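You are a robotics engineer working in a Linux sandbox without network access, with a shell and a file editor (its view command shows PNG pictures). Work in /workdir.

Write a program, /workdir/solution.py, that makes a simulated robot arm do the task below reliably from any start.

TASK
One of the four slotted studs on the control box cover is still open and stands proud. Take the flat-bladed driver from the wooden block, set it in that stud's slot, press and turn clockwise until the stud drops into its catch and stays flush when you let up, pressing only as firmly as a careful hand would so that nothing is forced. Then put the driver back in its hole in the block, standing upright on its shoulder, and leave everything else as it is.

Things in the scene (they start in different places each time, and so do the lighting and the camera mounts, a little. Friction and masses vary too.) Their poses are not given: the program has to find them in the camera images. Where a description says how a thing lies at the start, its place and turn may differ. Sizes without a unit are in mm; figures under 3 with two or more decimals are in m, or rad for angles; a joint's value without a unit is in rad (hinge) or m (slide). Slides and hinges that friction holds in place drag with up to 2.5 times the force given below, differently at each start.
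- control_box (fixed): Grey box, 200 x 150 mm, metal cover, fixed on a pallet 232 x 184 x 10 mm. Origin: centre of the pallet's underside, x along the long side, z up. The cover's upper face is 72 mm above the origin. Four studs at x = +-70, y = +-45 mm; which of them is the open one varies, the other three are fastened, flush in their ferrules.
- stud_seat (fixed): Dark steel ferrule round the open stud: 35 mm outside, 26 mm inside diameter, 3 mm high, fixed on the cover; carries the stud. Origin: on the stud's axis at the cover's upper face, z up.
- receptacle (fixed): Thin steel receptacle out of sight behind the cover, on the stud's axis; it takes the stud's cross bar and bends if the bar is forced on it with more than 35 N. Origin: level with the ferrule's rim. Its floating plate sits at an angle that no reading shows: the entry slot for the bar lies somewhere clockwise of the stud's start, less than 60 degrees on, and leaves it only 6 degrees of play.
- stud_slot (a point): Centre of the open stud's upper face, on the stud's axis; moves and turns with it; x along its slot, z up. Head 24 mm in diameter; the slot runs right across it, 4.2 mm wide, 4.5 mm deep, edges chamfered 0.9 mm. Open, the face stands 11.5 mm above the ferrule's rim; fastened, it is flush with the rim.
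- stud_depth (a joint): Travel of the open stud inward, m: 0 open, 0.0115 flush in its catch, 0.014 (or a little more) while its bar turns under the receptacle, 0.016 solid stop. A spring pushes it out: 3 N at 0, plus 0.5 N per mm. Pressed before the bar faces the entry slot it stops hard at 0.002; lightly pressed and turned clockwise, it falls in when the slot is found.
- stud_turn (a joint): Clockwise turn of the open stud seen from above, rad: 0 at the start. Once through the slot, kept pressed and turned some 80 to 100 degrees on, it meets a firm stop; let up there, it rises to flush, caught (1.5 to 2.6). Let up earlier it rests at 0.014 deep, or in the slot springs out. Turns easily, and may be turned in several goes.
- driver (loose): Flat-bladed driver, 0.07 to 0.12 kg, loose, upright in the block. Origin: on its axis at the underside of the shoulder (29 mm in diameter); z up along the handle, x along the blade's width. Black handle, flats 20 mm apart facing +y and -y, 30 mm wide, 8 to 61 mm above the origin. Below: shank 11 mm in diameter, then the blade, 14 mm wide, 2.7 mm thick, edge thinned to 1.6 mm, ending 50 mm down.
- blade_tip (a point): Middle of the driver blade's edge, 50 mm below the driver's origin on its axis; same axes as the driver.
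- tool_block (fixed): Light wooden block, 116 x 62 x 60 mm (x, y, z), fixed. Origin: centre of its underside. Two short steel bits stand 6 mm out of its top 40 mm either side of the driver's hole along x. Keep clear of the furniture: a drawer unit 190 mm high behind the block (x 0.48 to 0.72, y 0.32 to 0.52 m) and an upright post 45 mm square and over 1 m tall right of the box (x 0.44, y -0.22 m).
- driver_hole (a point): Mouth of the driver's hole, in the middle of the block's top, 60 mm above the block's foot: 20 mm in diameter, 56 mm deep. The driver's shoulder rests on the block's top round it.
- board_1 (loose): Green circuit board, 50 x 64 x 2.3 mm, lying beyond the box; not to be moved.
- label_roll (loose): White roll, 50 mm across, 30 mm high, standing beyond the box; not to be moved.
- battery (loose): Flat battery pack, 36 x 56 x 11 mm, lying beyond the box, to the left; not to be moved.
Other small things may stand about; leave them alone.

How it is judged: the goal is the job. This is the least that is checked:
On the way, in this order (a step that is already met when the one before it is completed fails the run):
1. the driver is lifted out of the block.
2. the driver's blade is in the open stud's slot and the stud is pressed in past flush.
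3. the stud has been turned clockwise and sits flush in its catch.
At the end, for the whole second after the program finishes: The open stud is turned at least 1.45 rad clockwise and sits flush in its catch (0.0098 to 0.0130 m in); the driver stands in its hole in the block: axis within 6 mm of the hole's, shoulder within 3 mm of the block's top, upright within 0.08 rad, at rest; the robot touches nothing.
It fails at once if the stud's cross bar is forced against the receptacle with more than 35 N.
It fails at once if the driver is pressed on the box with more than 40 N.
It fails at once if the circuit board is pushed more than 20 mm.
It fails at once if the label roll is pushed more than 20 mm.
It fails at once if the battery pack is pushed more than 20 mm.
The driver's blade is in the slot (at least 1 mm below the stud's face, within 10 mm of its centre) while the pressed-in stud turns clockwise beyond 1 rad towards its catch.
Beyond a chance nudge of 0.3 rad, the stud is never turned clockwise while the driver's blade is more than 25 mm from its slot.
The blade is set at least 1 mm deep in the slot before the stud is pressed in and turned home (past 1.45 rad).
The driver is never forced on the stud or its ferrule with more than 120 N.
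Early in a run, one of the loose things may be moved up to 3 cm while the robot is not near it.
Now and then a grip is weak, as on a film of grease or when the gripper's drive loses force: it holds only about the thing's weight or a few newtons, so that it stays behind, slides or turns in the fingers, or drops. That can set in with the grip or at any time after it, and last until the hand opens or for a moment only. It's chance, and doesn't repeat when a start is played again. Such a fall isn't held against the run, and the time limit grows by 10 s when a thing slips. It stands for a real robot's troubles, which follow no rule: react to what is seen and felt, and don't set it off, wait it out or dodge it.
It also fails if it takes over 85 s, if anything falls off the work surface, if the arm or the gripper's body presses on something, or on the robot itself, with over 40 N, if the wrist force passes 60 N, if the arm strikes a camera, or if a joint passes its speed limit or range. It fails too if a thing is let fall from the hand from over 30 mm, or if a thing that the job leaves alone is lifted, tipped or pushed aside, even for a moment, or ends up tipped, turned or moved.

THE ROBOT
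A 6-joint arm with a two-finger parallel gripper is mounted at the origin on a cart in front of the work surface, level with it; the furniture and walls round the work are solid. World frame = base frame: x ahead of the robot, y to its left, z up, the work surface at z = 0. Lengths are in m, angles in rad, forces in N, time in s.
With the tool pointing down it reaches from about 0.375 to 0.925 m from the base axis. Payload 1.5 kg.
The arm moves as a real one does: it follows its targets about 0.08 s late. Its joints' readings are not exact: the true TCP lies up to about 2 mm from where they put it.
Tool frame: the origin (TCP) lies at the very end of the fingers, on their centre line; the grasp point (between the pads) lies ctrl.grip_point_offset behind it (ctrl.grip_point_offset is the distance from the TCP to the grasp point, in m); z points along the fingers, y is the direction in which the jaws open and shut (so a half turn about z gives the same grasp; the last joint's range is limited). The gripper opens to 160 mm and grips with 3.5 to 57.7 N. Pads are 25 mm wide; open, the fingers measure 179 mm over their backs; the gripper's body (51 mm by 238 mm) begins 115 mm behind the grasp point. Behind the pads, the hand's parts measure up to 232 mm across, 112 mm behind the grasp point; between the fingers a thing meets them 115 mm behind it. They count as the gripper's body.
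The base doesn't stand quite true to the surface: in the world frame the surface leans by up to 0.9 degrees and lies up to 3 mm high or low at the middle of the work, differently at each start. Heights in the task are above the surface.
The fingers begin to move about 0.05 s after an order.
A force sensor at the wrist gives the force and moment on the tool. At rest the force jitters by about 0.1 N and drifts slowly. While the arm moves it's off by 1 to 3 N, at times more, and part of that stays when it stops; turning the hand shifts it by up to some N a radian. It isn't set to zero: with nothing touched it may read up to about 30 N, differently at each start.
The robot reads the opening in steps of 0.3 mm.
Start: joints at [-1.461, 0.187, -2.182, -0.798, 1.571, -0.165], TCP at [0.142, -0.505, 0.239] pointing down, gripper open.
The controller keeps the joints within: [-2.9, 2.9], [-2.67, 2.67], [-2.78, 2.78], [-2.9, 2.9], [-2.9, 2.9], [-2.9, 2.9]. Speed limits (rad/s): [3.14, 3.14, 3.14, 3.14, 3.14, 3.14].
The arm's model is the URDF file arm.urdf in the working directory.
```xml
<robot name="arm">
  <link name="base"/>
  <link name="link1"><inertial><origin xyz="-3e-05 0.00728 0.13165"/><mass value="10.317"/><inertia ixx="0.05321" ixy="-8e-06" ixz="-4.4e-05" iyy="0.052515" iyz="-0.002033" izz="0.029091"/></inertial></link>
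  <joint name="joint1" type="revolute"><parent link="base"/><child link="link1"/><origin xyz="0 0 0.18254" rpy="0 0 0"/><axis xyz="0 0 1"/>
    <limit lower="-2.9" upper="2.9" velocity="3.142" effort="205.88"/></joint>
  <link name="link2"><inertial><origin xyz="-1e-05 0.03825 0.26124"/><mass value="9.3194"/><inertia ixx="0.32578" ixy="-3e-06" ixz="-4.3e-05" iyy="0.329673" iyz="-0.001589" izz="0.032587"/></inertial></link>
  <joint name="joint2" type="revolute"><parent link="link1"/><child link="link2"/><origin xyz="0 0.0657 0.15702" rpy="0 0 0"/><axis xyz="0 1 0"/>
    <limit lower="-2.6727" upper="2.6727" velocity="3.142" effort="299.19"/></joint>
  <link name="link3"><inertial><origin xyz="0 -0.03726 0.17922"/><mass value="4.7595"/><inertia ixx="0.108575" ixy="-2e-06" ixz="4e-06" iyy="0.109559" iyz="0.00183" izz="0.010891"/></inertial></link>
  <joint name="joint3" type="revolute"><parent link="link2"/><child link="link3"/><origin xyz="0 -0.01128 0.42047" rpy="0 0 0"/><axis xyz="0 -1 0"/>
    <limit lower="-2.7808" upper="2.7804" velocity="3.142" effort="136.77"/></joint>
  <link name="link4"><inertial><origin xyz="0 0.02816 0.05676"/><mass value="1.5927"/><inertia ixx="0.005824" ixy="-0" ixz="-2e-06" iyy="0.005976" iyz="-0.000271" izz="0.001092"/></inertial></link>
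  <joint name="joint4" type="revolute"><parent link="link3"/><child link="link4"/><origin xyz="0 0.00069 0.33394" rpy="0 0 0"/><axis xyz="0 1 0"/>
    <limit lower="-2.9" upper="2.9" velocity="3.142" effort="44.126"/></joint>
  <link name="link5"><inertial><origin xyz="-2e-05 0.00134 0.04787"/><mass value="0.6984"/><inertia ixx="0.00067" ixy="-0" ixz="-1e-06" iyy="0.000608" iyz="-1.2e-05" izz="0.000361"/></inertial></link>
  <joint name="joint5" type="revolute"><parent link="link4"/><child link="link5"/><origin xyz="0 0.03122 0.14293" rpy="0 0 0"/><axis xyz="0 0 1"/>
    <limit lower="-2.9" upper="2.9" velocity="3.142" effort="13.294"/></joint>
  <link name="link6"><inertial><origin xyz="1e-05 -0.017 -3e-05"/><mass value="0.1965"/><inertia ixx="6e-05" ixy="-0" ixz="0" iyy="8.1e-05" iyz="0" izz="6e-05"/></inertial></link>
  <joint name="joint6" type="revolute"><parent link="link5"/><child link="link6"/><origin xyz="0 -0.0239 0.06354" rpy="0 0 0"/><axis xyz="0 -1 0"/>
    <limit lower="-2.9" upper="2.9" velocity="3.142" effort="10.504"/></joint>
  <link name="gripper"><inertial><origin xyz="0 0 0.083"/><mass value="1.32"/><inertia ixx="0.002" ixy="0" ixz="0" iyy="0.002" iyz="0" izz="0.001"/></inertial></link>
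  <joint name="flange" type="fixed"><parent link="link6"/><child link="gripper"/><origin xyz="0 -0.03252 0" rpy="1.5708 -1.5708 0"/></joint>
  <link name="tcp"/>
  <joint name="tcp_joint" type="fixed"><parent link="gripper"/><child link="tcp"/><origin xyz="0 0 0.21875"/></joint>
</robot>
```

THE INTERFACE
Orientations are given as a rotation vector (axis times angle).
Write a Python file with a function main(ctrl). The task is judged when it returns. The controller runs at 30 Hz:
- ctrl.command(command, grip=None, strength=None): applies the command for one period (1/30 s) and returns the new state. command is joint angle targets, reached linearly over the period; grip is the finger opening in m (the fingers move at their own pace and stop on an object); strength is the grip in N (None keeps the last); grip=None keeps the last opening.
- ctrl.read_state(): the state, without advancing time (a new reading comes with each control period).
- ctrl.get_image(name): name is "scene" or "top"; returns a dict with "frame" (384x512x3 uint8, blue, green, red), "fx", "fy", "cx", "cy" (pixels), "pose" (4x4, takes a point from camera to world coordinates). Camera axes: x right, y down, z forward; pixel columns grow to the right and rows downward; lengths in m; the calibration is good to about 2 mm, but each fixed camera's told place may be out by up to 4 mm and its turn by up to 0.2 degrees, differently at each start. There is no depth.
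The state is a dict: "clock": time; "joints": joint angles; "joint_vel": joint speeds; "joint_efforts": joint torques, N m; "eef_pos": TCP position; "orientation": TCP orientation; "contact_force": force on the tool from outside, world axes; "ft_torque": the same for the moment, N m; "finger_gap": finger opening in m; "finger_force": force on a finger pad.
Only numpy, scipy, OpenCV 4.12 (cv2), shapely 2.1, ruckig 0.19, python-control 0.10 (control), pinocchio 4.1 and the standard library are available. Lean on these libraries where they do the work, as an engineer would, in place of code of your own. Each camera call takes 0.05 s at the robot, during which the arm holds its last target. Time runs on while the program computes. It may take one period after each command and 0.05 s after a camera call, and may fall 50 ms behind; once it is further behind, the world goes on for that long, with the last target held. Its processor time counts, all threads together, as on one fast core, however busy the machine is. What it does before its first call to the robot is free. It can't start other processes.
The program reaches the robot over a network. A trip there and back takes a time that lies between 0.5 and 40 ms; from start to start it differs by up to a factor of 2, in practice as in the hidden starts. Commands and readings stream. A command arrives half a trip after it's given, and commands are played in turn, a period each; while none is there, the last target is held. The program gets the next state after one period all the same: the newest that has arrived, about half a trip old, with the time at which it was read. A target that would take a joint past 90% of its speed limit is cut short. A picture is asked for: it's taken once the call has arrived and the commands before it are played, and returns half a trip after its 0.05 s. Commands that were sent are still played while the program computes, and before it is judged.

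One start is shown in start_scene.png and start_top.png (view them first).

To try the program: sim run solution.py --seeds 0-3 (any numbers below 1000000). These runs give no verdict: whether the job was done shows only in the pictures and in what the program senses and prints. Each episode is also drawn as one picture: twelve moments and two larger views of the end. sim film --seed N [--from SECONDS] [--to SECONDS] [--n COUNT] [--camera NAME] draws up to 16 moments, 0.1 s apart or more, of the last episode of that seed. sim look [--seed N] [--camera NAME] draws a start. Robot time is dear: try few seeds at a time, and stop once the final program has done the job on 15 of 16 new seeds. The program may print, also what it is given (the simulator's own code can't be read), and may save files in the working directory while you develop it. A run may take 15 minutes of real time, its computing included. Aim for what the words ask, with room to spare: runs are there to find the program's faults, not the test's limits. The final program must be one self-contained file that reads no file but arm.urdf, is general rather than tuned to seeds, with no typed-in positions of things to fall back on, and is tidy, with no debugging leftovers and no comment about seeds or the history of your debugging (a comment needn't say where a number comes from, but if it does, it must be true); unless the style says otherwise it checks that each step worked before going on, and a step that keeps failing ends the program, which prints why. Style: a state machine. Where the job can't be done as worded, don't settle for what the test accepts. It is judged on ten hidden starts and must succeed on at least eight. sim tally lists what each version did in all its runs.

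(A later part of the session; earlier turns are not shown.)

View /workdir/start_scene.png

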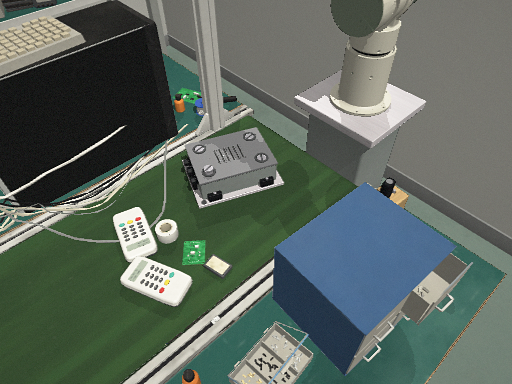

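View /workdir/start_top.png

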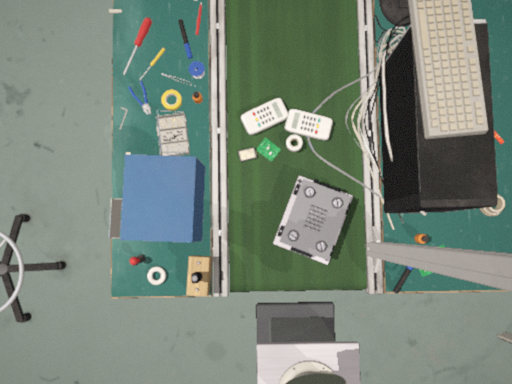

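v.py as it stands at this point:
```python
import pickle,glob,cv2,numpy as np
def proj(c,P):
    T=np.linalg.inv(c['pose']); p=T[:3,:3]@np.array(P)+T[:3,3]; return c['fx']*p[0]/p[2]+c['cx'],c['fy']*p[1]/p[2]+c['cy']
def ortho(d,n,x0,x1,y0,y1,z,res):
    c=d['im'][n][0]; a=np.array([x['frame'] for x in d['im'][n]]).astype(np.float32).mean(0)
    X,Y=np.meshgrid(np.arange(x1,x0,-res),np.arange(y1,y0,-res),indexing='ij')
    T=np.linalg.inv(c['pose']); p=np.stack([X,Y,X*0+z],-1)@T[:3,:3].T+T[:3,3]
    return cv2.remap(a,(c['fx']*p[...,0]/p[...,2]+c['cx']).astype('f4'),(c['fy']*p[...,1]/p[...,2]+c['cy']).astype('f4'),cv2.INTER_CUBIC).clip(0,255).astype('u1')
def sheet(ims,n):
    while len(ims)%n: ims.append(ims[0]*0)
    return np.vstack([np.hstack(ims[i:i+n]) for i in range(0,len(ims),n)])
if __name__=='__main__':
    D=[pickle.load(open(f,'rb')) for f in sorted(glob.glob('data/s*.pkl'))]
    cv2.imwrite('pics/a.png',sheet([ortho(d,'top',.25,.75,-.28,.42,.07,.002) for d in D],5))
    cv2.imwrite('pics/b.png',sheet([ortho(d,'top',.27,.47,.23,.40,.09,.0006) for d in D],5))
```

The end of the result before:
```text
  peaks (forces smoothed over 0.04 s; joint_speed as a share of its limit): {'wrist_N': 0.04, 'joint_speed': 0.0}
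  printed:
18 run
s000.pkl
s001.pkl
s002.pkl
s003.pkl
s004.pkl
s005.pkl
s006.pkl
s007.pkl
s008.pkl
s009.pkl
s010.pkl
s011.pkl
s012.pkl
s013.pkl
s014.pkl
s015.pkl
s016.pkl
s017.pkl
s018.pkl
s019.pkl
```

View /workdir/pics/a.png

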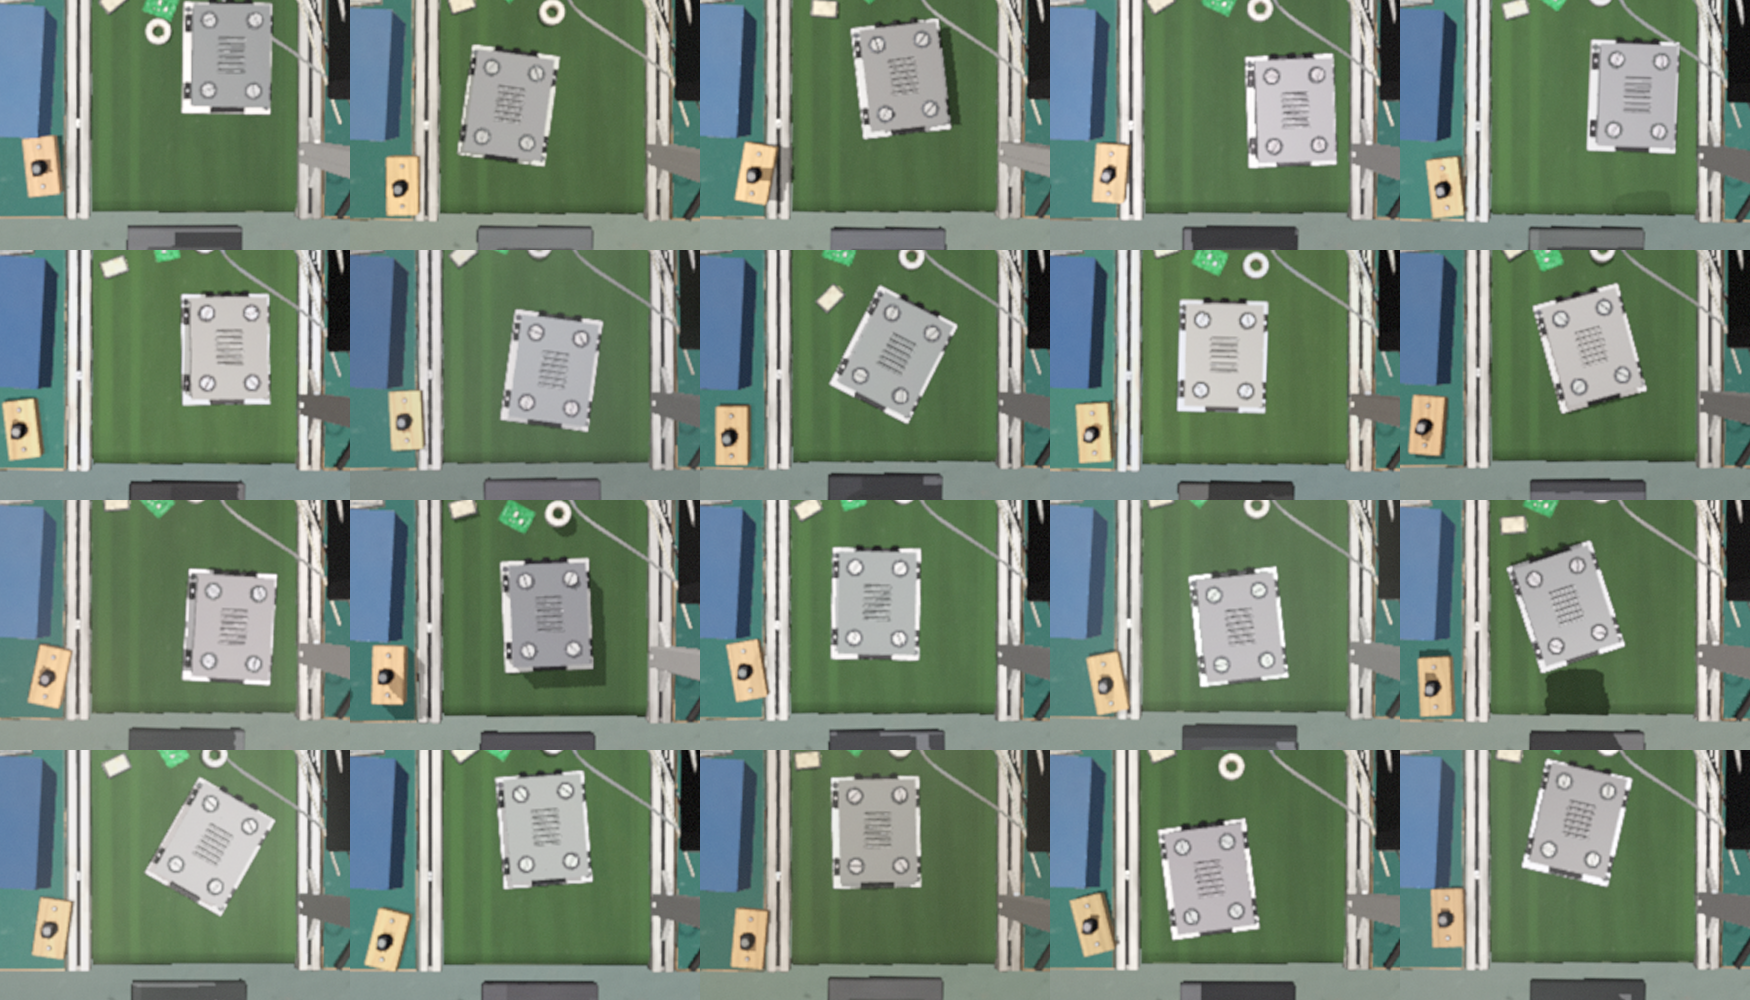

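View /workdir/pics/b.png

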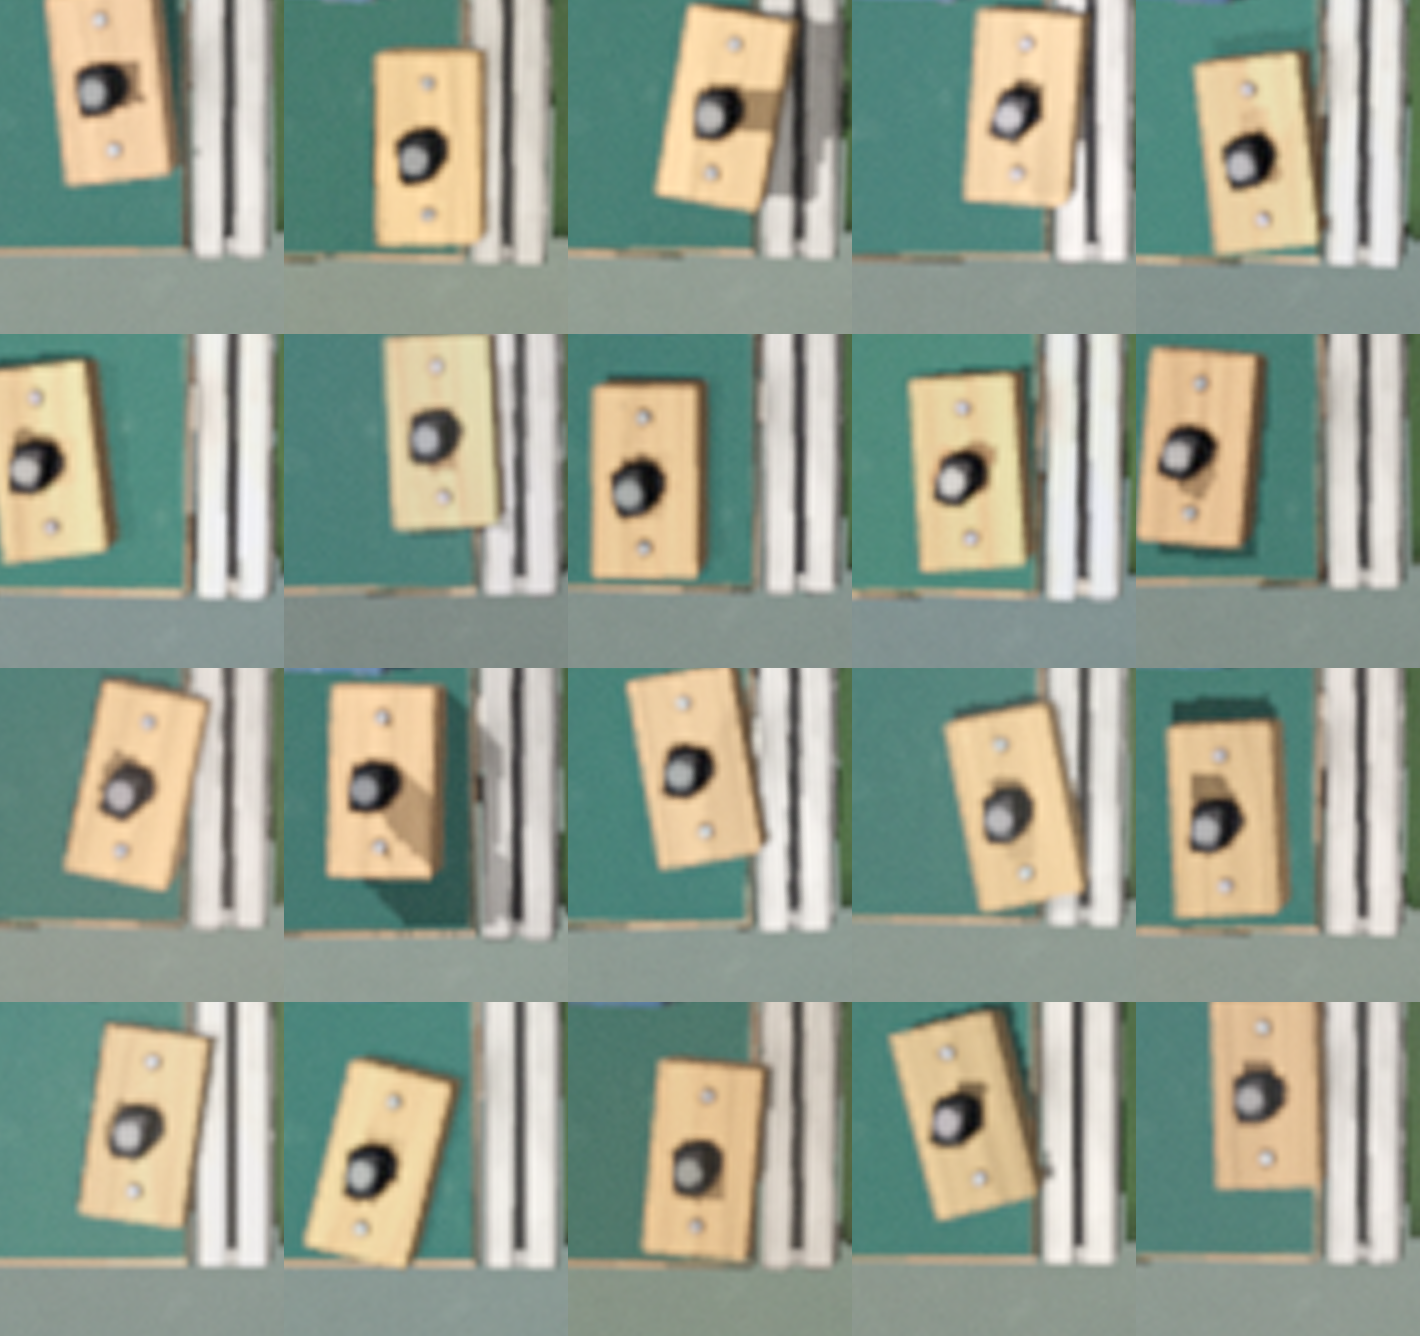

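```bash
cd /workdir; cat > v2.py <<'E'
from v import *
D=[pickle.load(open(f,'rb')) for f in sorted(glob.glob('data/s*.pkl'))]
A=[];B=[]
for d in D:
    o=ortho(d,'top',.27,.52,.2,.45,.06,.001).astype(int)
    m=((o[...,2]-o[...,0]>45)&(o[...,2]>150)).astype('u1')
    m=cv2.morphologyEx(m,cv2.MORPH_OPEN,np.ones((9,9),'u1'))
    r=cv2.minAreaRect(np.argwhere(m).astype('f4'))
    x,y=.52-r[0][0]*.001,.45-r[0][1]*.001
    print(x,y,r[1],r[2])
    for n,L,h in(('top',A,10),('scene',B,18)):
        c=d['im'][n][0];a=np.array([x['frame'] for x in d['im'][n]]).astype(np.float32).mean(0)
        u,v=proj(c,[x,y,.095]);u=int(round(u));v=int(round(v))
        L.append(cv2.resize((255*(a[v-h:v+h,u-h:u+h]/255)**.6).astype('u1'),(280,280),interpolation=cv2.INTER_NEAREST))
cv2.imwrite('pics/a.png',sheet(A,5));cv2.imwrite('pics/b.png',sheet(B,5))
E
python3 v2.py
```

View /workdir/pics/a.png

View /workdir/pics/b.png

```text
0.417309700012207 0.3391610565185547 (118.64157104492188, 66.51447296142578) 6.225829124450684
0.378 0.3165 (67.0, 120.0) 90.0
0.40336490631103517 0.3106145172119141 (65.80745697021484, 119.66017150878906) 79.77783203125
0.4038121795654297 0.30087055969238286 (65.40479278564453, 118.6263427734375) 85.91438293457031
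0.37491177368164064 0.3321126556396484 (118.0384750366211, 64.512451171875) 6.458815574645996
0.3914076843261719 0.37923845672607426 (117.7089614868164, 64.3740234375) 7.125016689300537
0.40937110137939453 0.30925367736816406 (116.34053802490234, 64.09178161621094) 1.7357046604156494
0.37850001525878907 0.359 (116.99998474121094, 63.99999237060547) -0.0
0.38488325500488285 0.3348677062988281 (117.77020263671875, 64.2496337890625) 3.5763344764709473
0.3995241241455078 0.36928964996337893 (64.60938262939453, 119.08722686767578) 85.2363510131836
0.3967519912719727 0.32155131530761716 (70.06776428222656, 120.44902038574219) 78.31063079833984
0.40005073547363285 0.34608723449707035 (64.4385986328125, 118.4674301147461) 88.87670135498047
0.4091822509765625 0.3280550537109375 (117.24163818359375, 64.60604095458984) 9.8939208984375
0.3834038543701172 0.30648077392578127 (119.43472290039062, 66.2872543334961) 11.309932708740234
0.3769625854492188 0.3518857421875 (117.55706787109375, 64.87168884277344) 2.4195094108581543
0.3938973083496094 0.3183153991699219 (65.66537475585938, 117.9801025390625) 81.46923065185547
0.3685293884277344 0.3481176452636719 (64.99954223632812, 122.23795318603516) 75.96376037597656
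0.37190161132812505 0.32391802978515627 (64.82359313964844, 119.86932373046875) 84.80557250976562
0.40068634796142577 0.3379029235839844 (117.16155242919922, 63.87506866455078) 14.470293045043945
0.4145544128417969 0.3267696304321289 (117.11150360107422, 64.27356719970703) 1.3971812725067139
```

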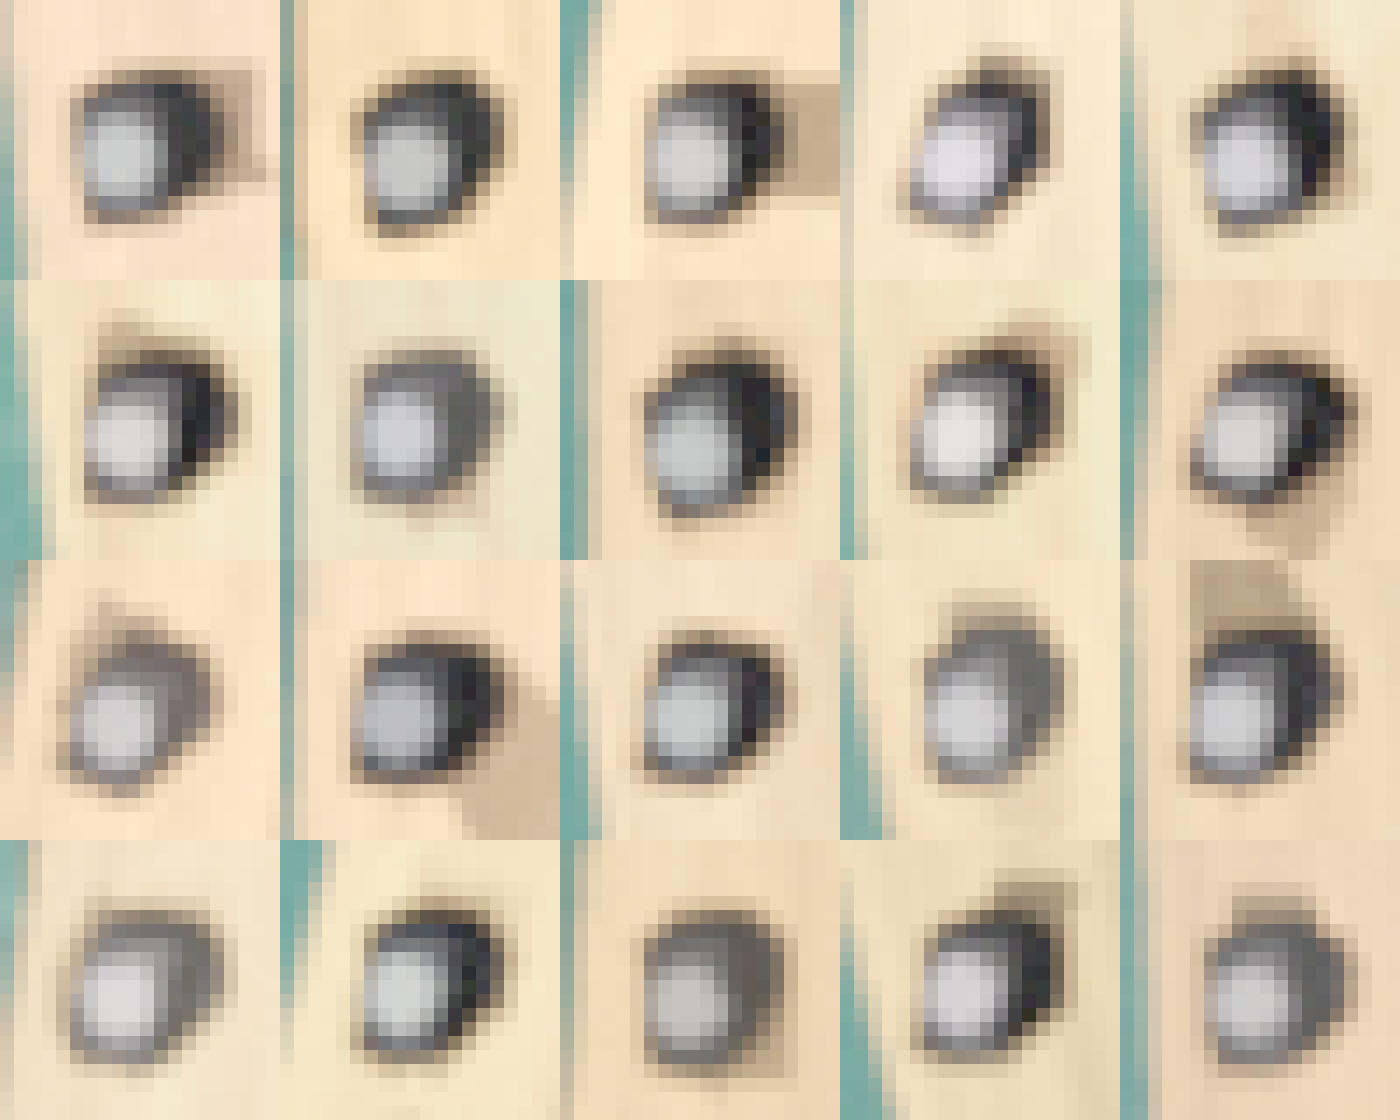

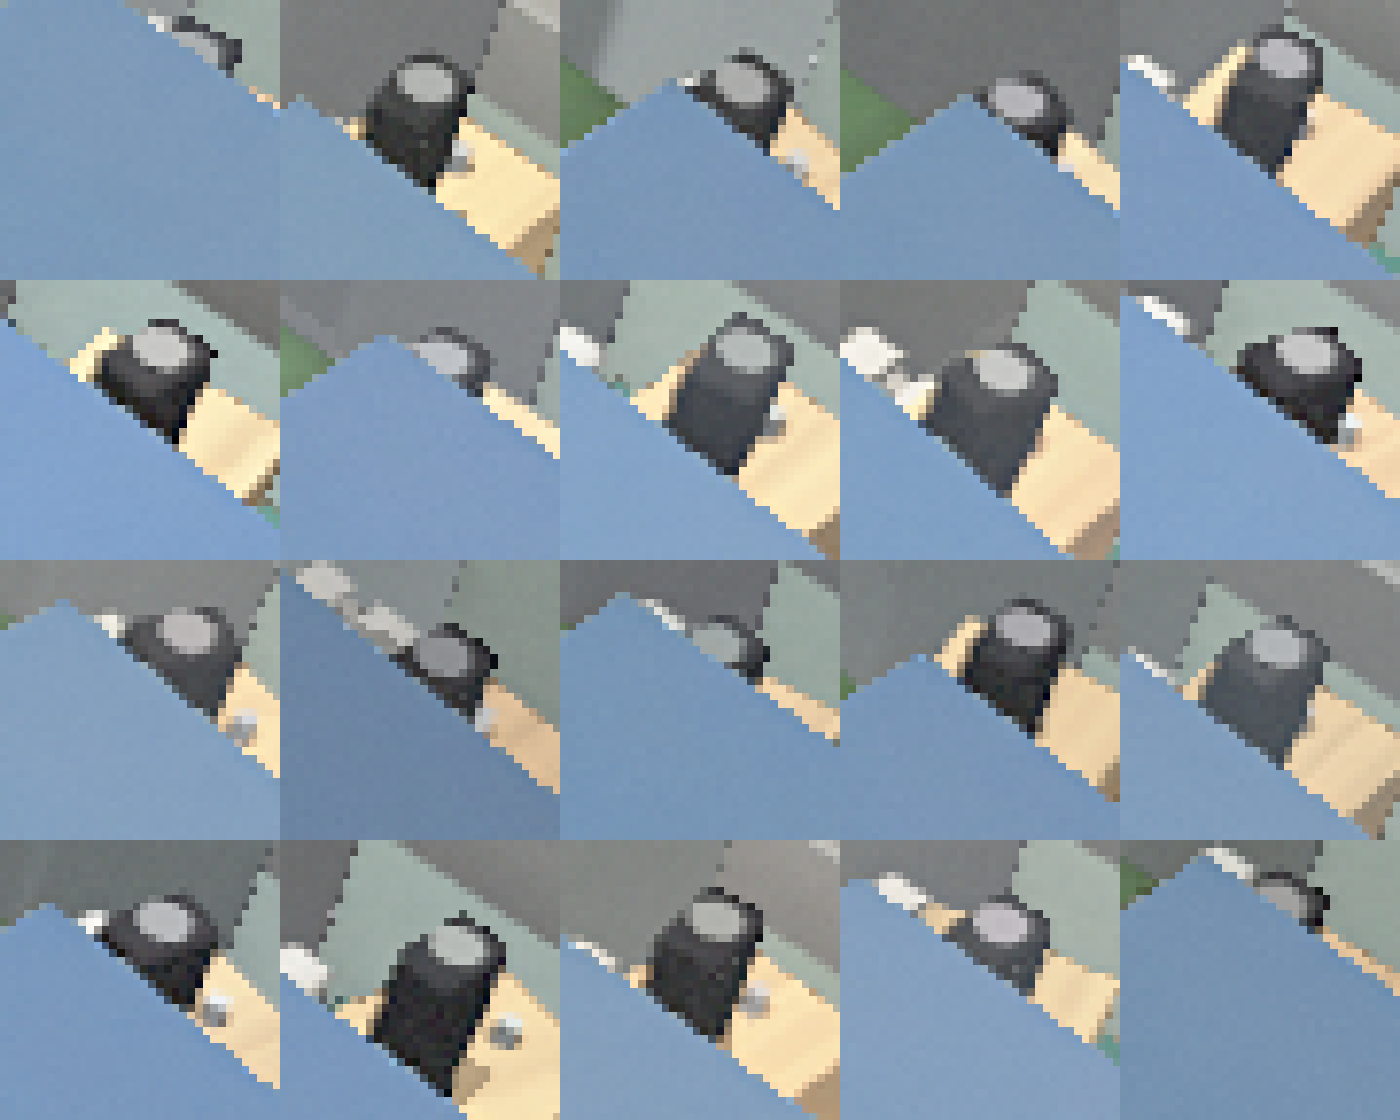

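```bash
cd /workdir; cat > v3.py <<'E'
from v import *
D=[pickle.load(open(f,'rb')) for f in sorted(glob.glob('data/s*.pkl'))]
res=.002
r=np.hypot(*np.mgrid[-12:13,-12:13])*res
T=np.where(r<.012,1.,np.where(r<.0175,-1.,.3)).astype('f4');T=cv2.GaussianBlur(T,(0,0),1.)
S=np.array([[.07,.045],[-.07,.045],[-.07,-.045],[.07,-.045]])
A=[];B=[]
for d in D:
    g=ortho(d,'top',.28,.95,-.4,.5,.075,res).astype('f4').mean(2)
    m=cv2.matchTemplate(cv2.copyMakeBorder(g,12,12,12,12,cv2.BORDER_REPLICATE),T,cv2.TM_CCOEFF_NORMED)
    best=[]
    for a in np.radians(np.arange(-90,90,1.5)):
        R=np.array([[np.cos(a),-np.sin(a)],[np.sin(a),np.cos(a)]]);o=np.round(S@R.T/res).astype(int)
        s=sum(np.roll(m,k,(0,1)) for k in o);i=np.unravel_index(s.argmax(),s.shape)
        best.append((s.max(),a,np.array([.95,.5])-np.array(i)*res+S@R.T))
    b=max(best,key=lambda x:x[0]);print(b[0],np.degrees(b[1]),b[2].mean(0), np.hypot(*(b[2]-[.44,-.22]).T).min())
    for p in b[2]:
      for n,L,h in(('top',A,9),('scene',B,12)):
        c=d['im'][n][0];a=np.array([x['frame'] for x in d['im'][n]]).astype(np.float32).mean(0)
        u,v=proj(c,[*p,.078]);u=int(round(u));v=int(round(v))
        L.append(cv2.resize(a[v-h:v+h,u-h:u+h].astype('u1'),(144,144),interpolation=cv2.INTER_NEAREST))
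cv2.imwrite('pics/a.png',sheet(A,12));cv2.imwrite('pics/b.png',sheet(B,12))
E
python3 v3.py
```

View /workdir/pics/a.png

View /workdir/pics/b.png

```text
3.050498 -1.5000000000000002 [ 0.64  -0.042] 0.18650798652300768
3.545125 -7.499999999999999 [0.54  0.102] 0.2875866562854631
3.1509278 6.000000000000001 [0.598 0.014] 0.204361412328785
3.4133387 3.0000000000000004 [ 0.53 -0.07] 0.10385391329830396
3.6436667 -3.0000000000000004 [ 0.56  -0.054] 0.1335498328810337
3.5036213 0.0 [ 0.554 -0.038] 0.14389232085139214
3.6229615 -7.499999999999999 [0.51  0.014] 0.19859187955237942
3.5767248 -27.0 [0.542 0.028] 0.227462358659536
3.4075503 -1.5000000000000002 [0.54  0.072] 0.2505141194863865
3.4011428 14.999999999999998 [0.556 0.038] 0.20538523271257994
3.5133364 -4.5 [ 0.496 -0.046] 0.1357397229507024
3.0023506 3.0000000000000004 [0.52  0.022] 0.19379854135475943
3.2683277 -1.5000000000000002 [0.544 0.066] 0.24505901039866007
3.5133922 6.000000000000001 [0.496 0.04 ] 0.20812045401791127
3.4408922 18.0 [0.538 0.088] 0.247753779098661
3.3287196 -29.999999999999996 [ 0.56  -0.004] 0.21254339070883635
3.52223 4.5 [0.596 0.03 ] 0.2188908010305994
3.4200397 1.5000000000000002 [0.59  0.066] 0.2525911329056337
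3.56504 7.499999999999999 [0.492 0.102] 0.2684957190736857
3.574145 -13.5 [0.61  0.064] 0.2723873975225104
```

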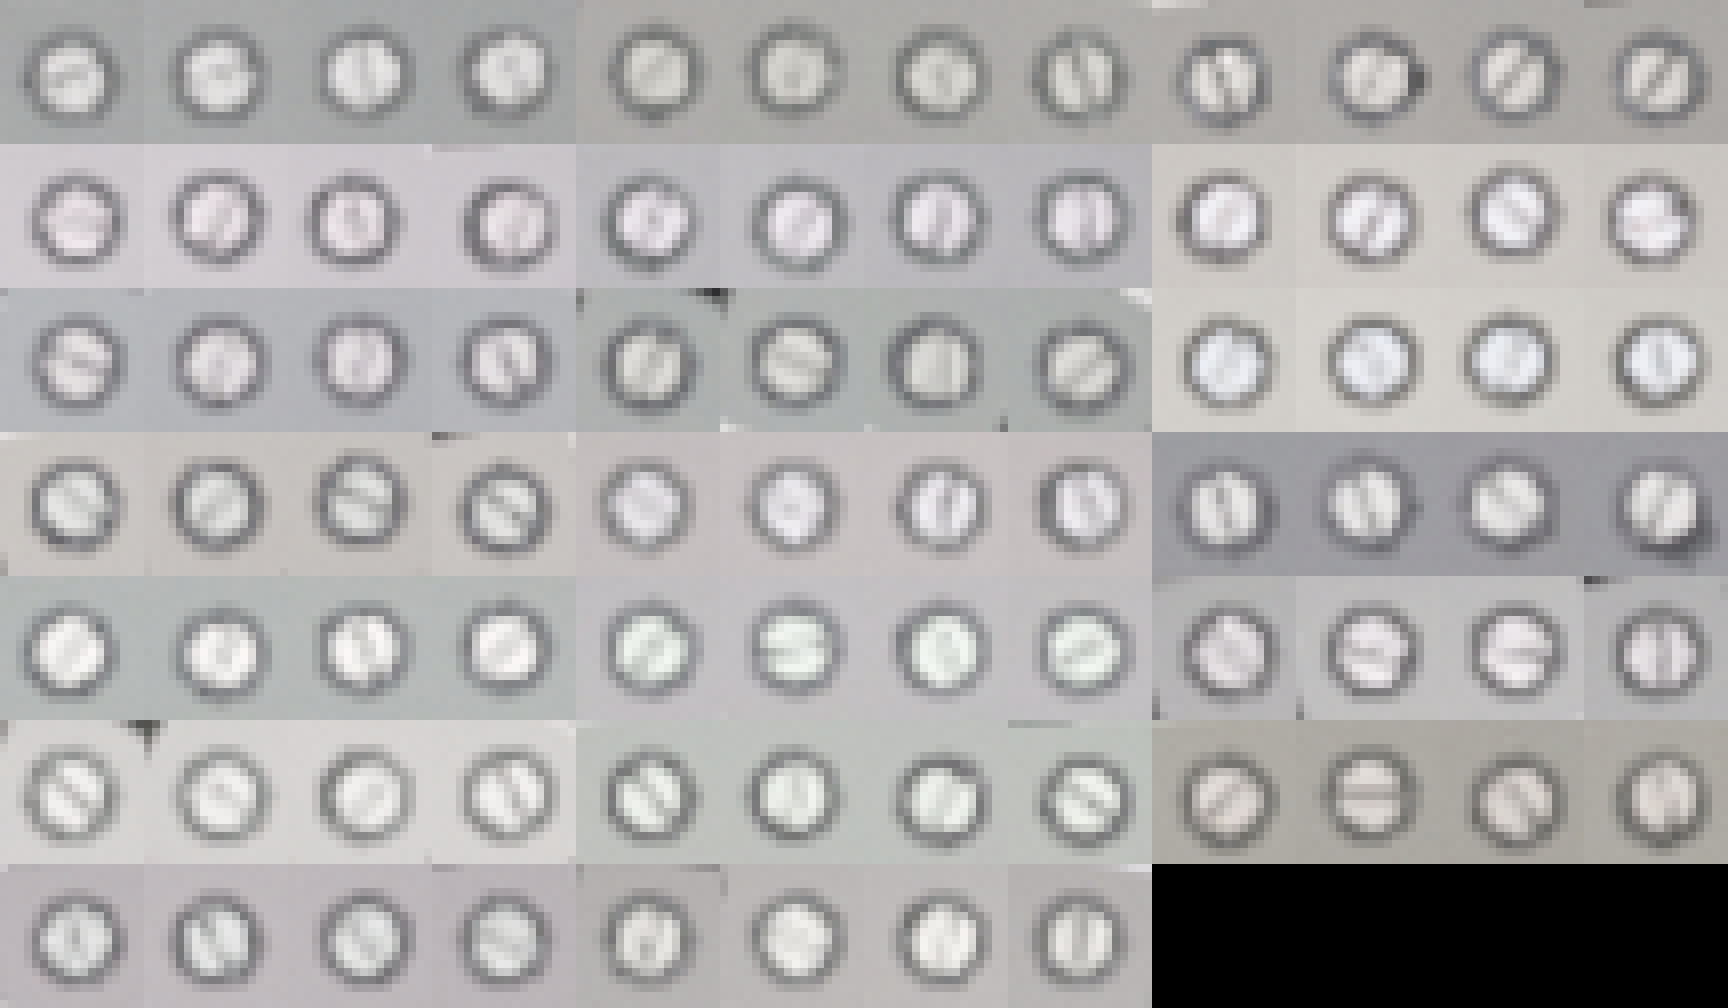

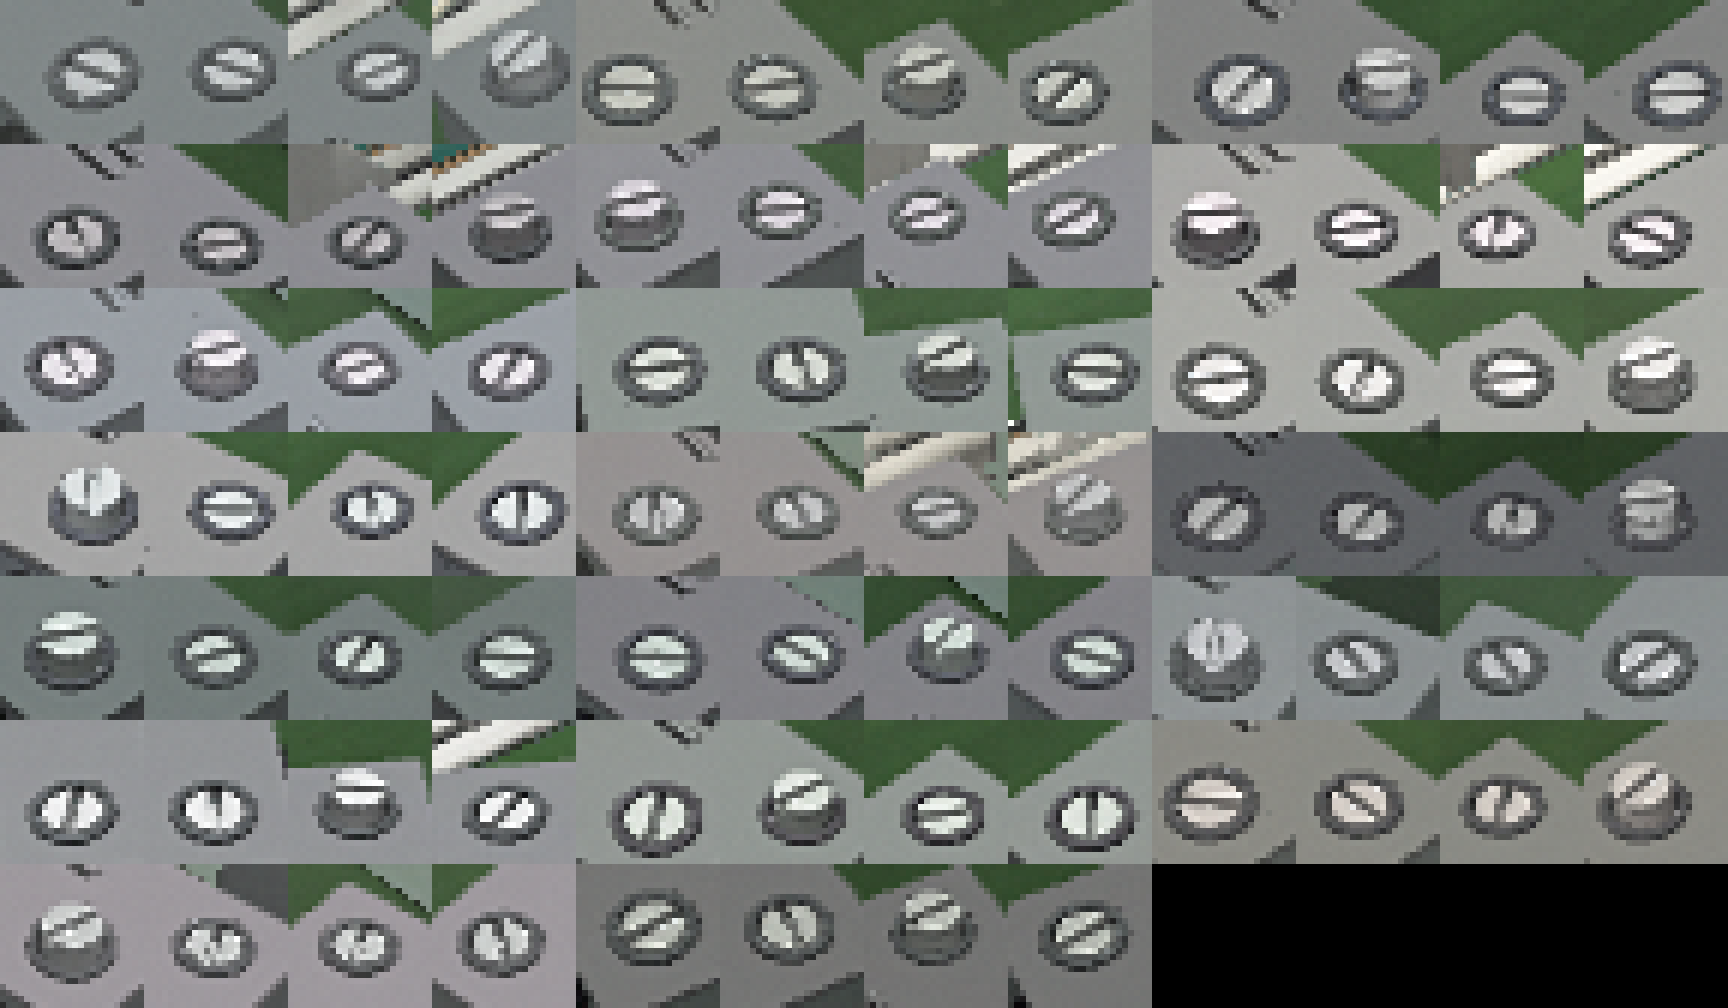

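```bash
cd /workdir; mkdir -p looks; time (for s in $(seq 100 219); do for c in top scene; do f=$(sim look --seed $s --camera $c | awk '{print $2}'); mv $f looks/${c}_$s.png; done; done); ls looks | wc -l; sim tally
```

```bash
cd /workdir; cat > k.py <<'E'
import pinocchio as pin,numpy as np
np.set_printoptions(precision=3,suppress=True)
m=pin.buildModelFromUrdf('arm.urdf');d=m.createData();f=m.getFrameId('tcp')
def ik(p,yaw,q):
    R=np.array([[np.cos(yaw),np.sin(yaw),0],[np.sin(yaw),-np.cos(yaw),0],[0,0,-1]])
    for _ in range(100):
        J=pin.computeFrameJacobian(m,d,q,f,pin.LOCAL_WORLD_ALIGNED);pin.framesForwardKinematics(m,d,q);M=d.oMf[f]
        e=np.r_[p-M.translation,pin.log3(R@M.rotation.T)];dq=np.linalg.solve(J,e);q=q+dq*min(1,.3/(abs(dq).max()+1e-9))
    return q
q=np.array([-1.4612,0.1871,-2.1897,-0.7919,1.5709,-0.1652]);pin.framesForwardKinematics(m,d,q);print(d.oMf[f])
for z in(.08,.2,.3,.4):
  for r in (.25,.3,.35,.4,.5,.7):
    q=ik(np.array([r,0,z]),0,np.array([0,.2,-2.2,-.8,1.57,0.]));print(z,r,q,[d.oMi[i].translation for i in(3,4,5,6)])
E
python3 k.py
```

```text
240
version 1, grab.py: 2 runs, on seeds 0-1; peak wrist force 0 N, highest fall 0 mm, largest shift of a thing to be left alone 0 mm
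version 2, grab.py: 18 runs, on seeds 2-19; peak wrist force 0 N, highest fall 0 mm, largest shift of a thing to be left alone 0 mm
The program as it stands hasn't run.

real	5m49.726s
user	0m7.358s
sys	0m1.819s
```

```text
  R =
   0.271337   -0.962483 -0.00143598
  -0.962384    -0.27133   0.0140309
 -0.0138942 -0.00242514   -0.999901
  p =  0.141842 -0.499479  0.233691

0.08 0.25 [-0.352  0.949 -3.16  -2.538  1.571 -0.352] [array([ 0.276, -0.043,  0.658]), array([0.083, 0.028, 0.396]), array([0.228, 0.008, 0.396]), array([ 0.287, -0.013,  0.372])]
0.08 0.3 [-0.292  1.55  -3.185 -3.164  1.571 -0.292] [array([ 0.405, -0.065,  0.447]), array([0.098, 0.028, 0.355]), array([0.244, 0.017, 0.355]), array([ 0.304, -0.001,  0.331])]
0.08 0.35 [-0.249  0.716 -2.869 -2.014  1.571 -0.249] [array([ 0.281, -0.015,  0.657]), array([0.142, 0.021, 0.355]), array([0.288, 0.016, 0.355]), array([0.35 , 0.   , 0.331])]
0.08 0.4 [-0.218  0.61  -2.702 -1.741  1.571 -0.218] [array([0.247, 0.001, 0.684]), array([0.192, 0.014, 0.355]), array([0.338, 0.014, 0.355]), array([0.4  , 0.   , 0.331])]
0.08 0.5 [-0.174  0.604 -2.396 -1.428  1.571 -0.174] [array([0.244, 0.012, 0.686]), array([0.291, 0.005, 0.355]), array([0.437, 0.011, 0.355]), array([0.5  , 0.   , 0.331])]
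0.08 0.7 [-0.124  0.801 -1.749 -0.979  1.571 -0.124] [array([0.306, 0.017, 0.632]), array([ 0.491, -0.006,  0.355]), array([0.637, 0.008, 0.355]), array([0.7  , 0.   , 0.331])]
0.2 0.25 [-0.353 -0.555 -2.852 -0.726  1.571 -0.353] [array([-0.189,  0.128,  0.697]), array([0.045, 0.042, 0.475]), array([0.19 , 0.022, 0.475]), array([0.25 , 0.   , 0.451])]
0.2 0.3 [-0.292 -0.286 -2.787 -0.93   1.571 -0.292] [array([-0.098,  0.086,  0.743]), array([0.093, 0.03 , 0.475]), array([0.239, 0.018, 0.475]), array([0.3  , 0.   , 0.451])]
0.2 0.35 [-0.249 -0.109 -2.687 -1.008  1.571 -0.249] [array([-0.031,  0.064,  0.758]), array([0.142, 0.021, 0.475]), array([0.288, 0.016, 0.475]), array([0.35 , 0.   , 0.451])]
0.2 0.4 [-0.218  0.023 -2.569 -1.021  1.571 -0.218] [array([0.021, 0.051, 0.76 ]), array([0.192, 0.014, 0.475]), array([0.338, 0.014, 0.475]), array([0.4  , 0.   , 0.451])]
0.2 0.5 [-0.174  0.228 -2.305 -0.962  1.571 -0.174] [array([0.103, 0.037, 0.749]), array([0.291, 0.005, 0.475]), array([0.437, 0.011, 0.475]), array([0.5  , 0.   , 0.451])]
0.2 0.7 [-0.124  0.586 -1.684 -0.699  1.571 -0.124] [array([0.237, 0.025, 0.69 ]), array([ 0.491, -0.006,  0.475]), array([0.637, 0.008, 0.475]), array([0.7  , 0.   , 0.451])]
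0.3 0.25 [-0.353 -0.797 -2.543 -0.176  1.571 -0.353] [array([-0.263,  0.155,  0.634]), array([0.045, 0.042, 0.575]), array([0.19 , 0.022, 0.575]), array([0.25 , 0.   , 0.551])]
0.3 0.3 [-0.292 -0.587 -2.508 -0.35   1.571 -0.292] [array([-0.207,  0.119,  0.69 ]), array([0.093, 0.03 , 0.575]), array([0.239, 0.018, 0.575]), array([0.3  , 0.   , 0.551])]
0.3 0.35 [-0.249 -0.403 -2.444 -0.47   1.571 -0.249] [array([-0.147,  0.093,  0.726]), array([0.142, 0.021, 0.575]), array([0.288, 0.016, 0.575]), array([0.35 , 0.   , 0.551])]
0.3 0.4 [-0.218 -0.245 -2.358 -0.542  1.571 -0.218] [array([-0.088,  0.075,  0.747]), array([0.192, 0.014, 0.575]), array([0.338, 0.014, 0.575]), array([0.4  , 0.   , 0.551])]
0.3 0.5 [-0.174  0.019 -2.138 -0.586  1.571 -0.174] [array([0.017, 0.052, 0.76 ]), array([0.291, 0.005, 0.575]), array([0.437, 0.011, 0.575]), array([0.5  , 0.   , 0.551])]
0.3 0.7 [-0.124  0.458 -1.551 -0.438  1.571 -0.124] [array([0.191, 0.031, 0.717]), array([ 0.491, -0.006,  0.575]), array([0.637, 0.008, 0.575]), array([0.7  , 0.   , 0.551])]
0.4 0.25 [-0.353 -0.804 -2.243  0.132  1.571 -0.353] [array([-0.265,  0.156,  0.631]), array([0.045, 0.042, 0.675]), array([0.19 , 0.022, 0.675]), array([0.25 , 0.   , 0.651])]
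0.4 0.3 [-0.292 -0.646 -2.217 -0.     1.571 -0.292] [array([-0.227,  0.125,  0.675]), array([0.093, 0.03 , 0.675]), array([0.239, 0.018, 0.675]), array([0.3  , 0.   , 0.651])]
0.4 0.35 [-0.249 -0.494 -2.169 -0.104  1.571 -0.249] [array([-0.18 ,  0.102,  0.71 ]), array([0.142, 0.021, 0.675]), array([0.288, 0.016, 0.675]), array([0.35 , 0.   , 0.651])]
0.4 0.4 [-0.218 -0.351 -2.1   -0.178  1.571 -0.218] [array([-0.129,  0.084,  0.734]), array([0.192, 0.014, 0.675]), array([0.338, 0.014, 0.675]), array([0.4  , 0.   , 0.651])]
0.4 0.5 [-0.174 -0.089 -1.912 -0.252  1.571 -0.174] [array([-0.027,  0.06 ,  0.758]), array([0.291, 0.005, 0.675]), array([0.437, 0.011, 0.675]), array([0.5  , 0.   , 0.651])]
0.4 0.7 [-0.124  0.387 -1.346 -0.162  1.571 -0.124] [array([0.164, 0.034, 0.729]), array([ 0.491, -0.006,  0.675]), array([0.637, 0.008, 0.675]), array([0.7  , 0.   , 0.651])]
```

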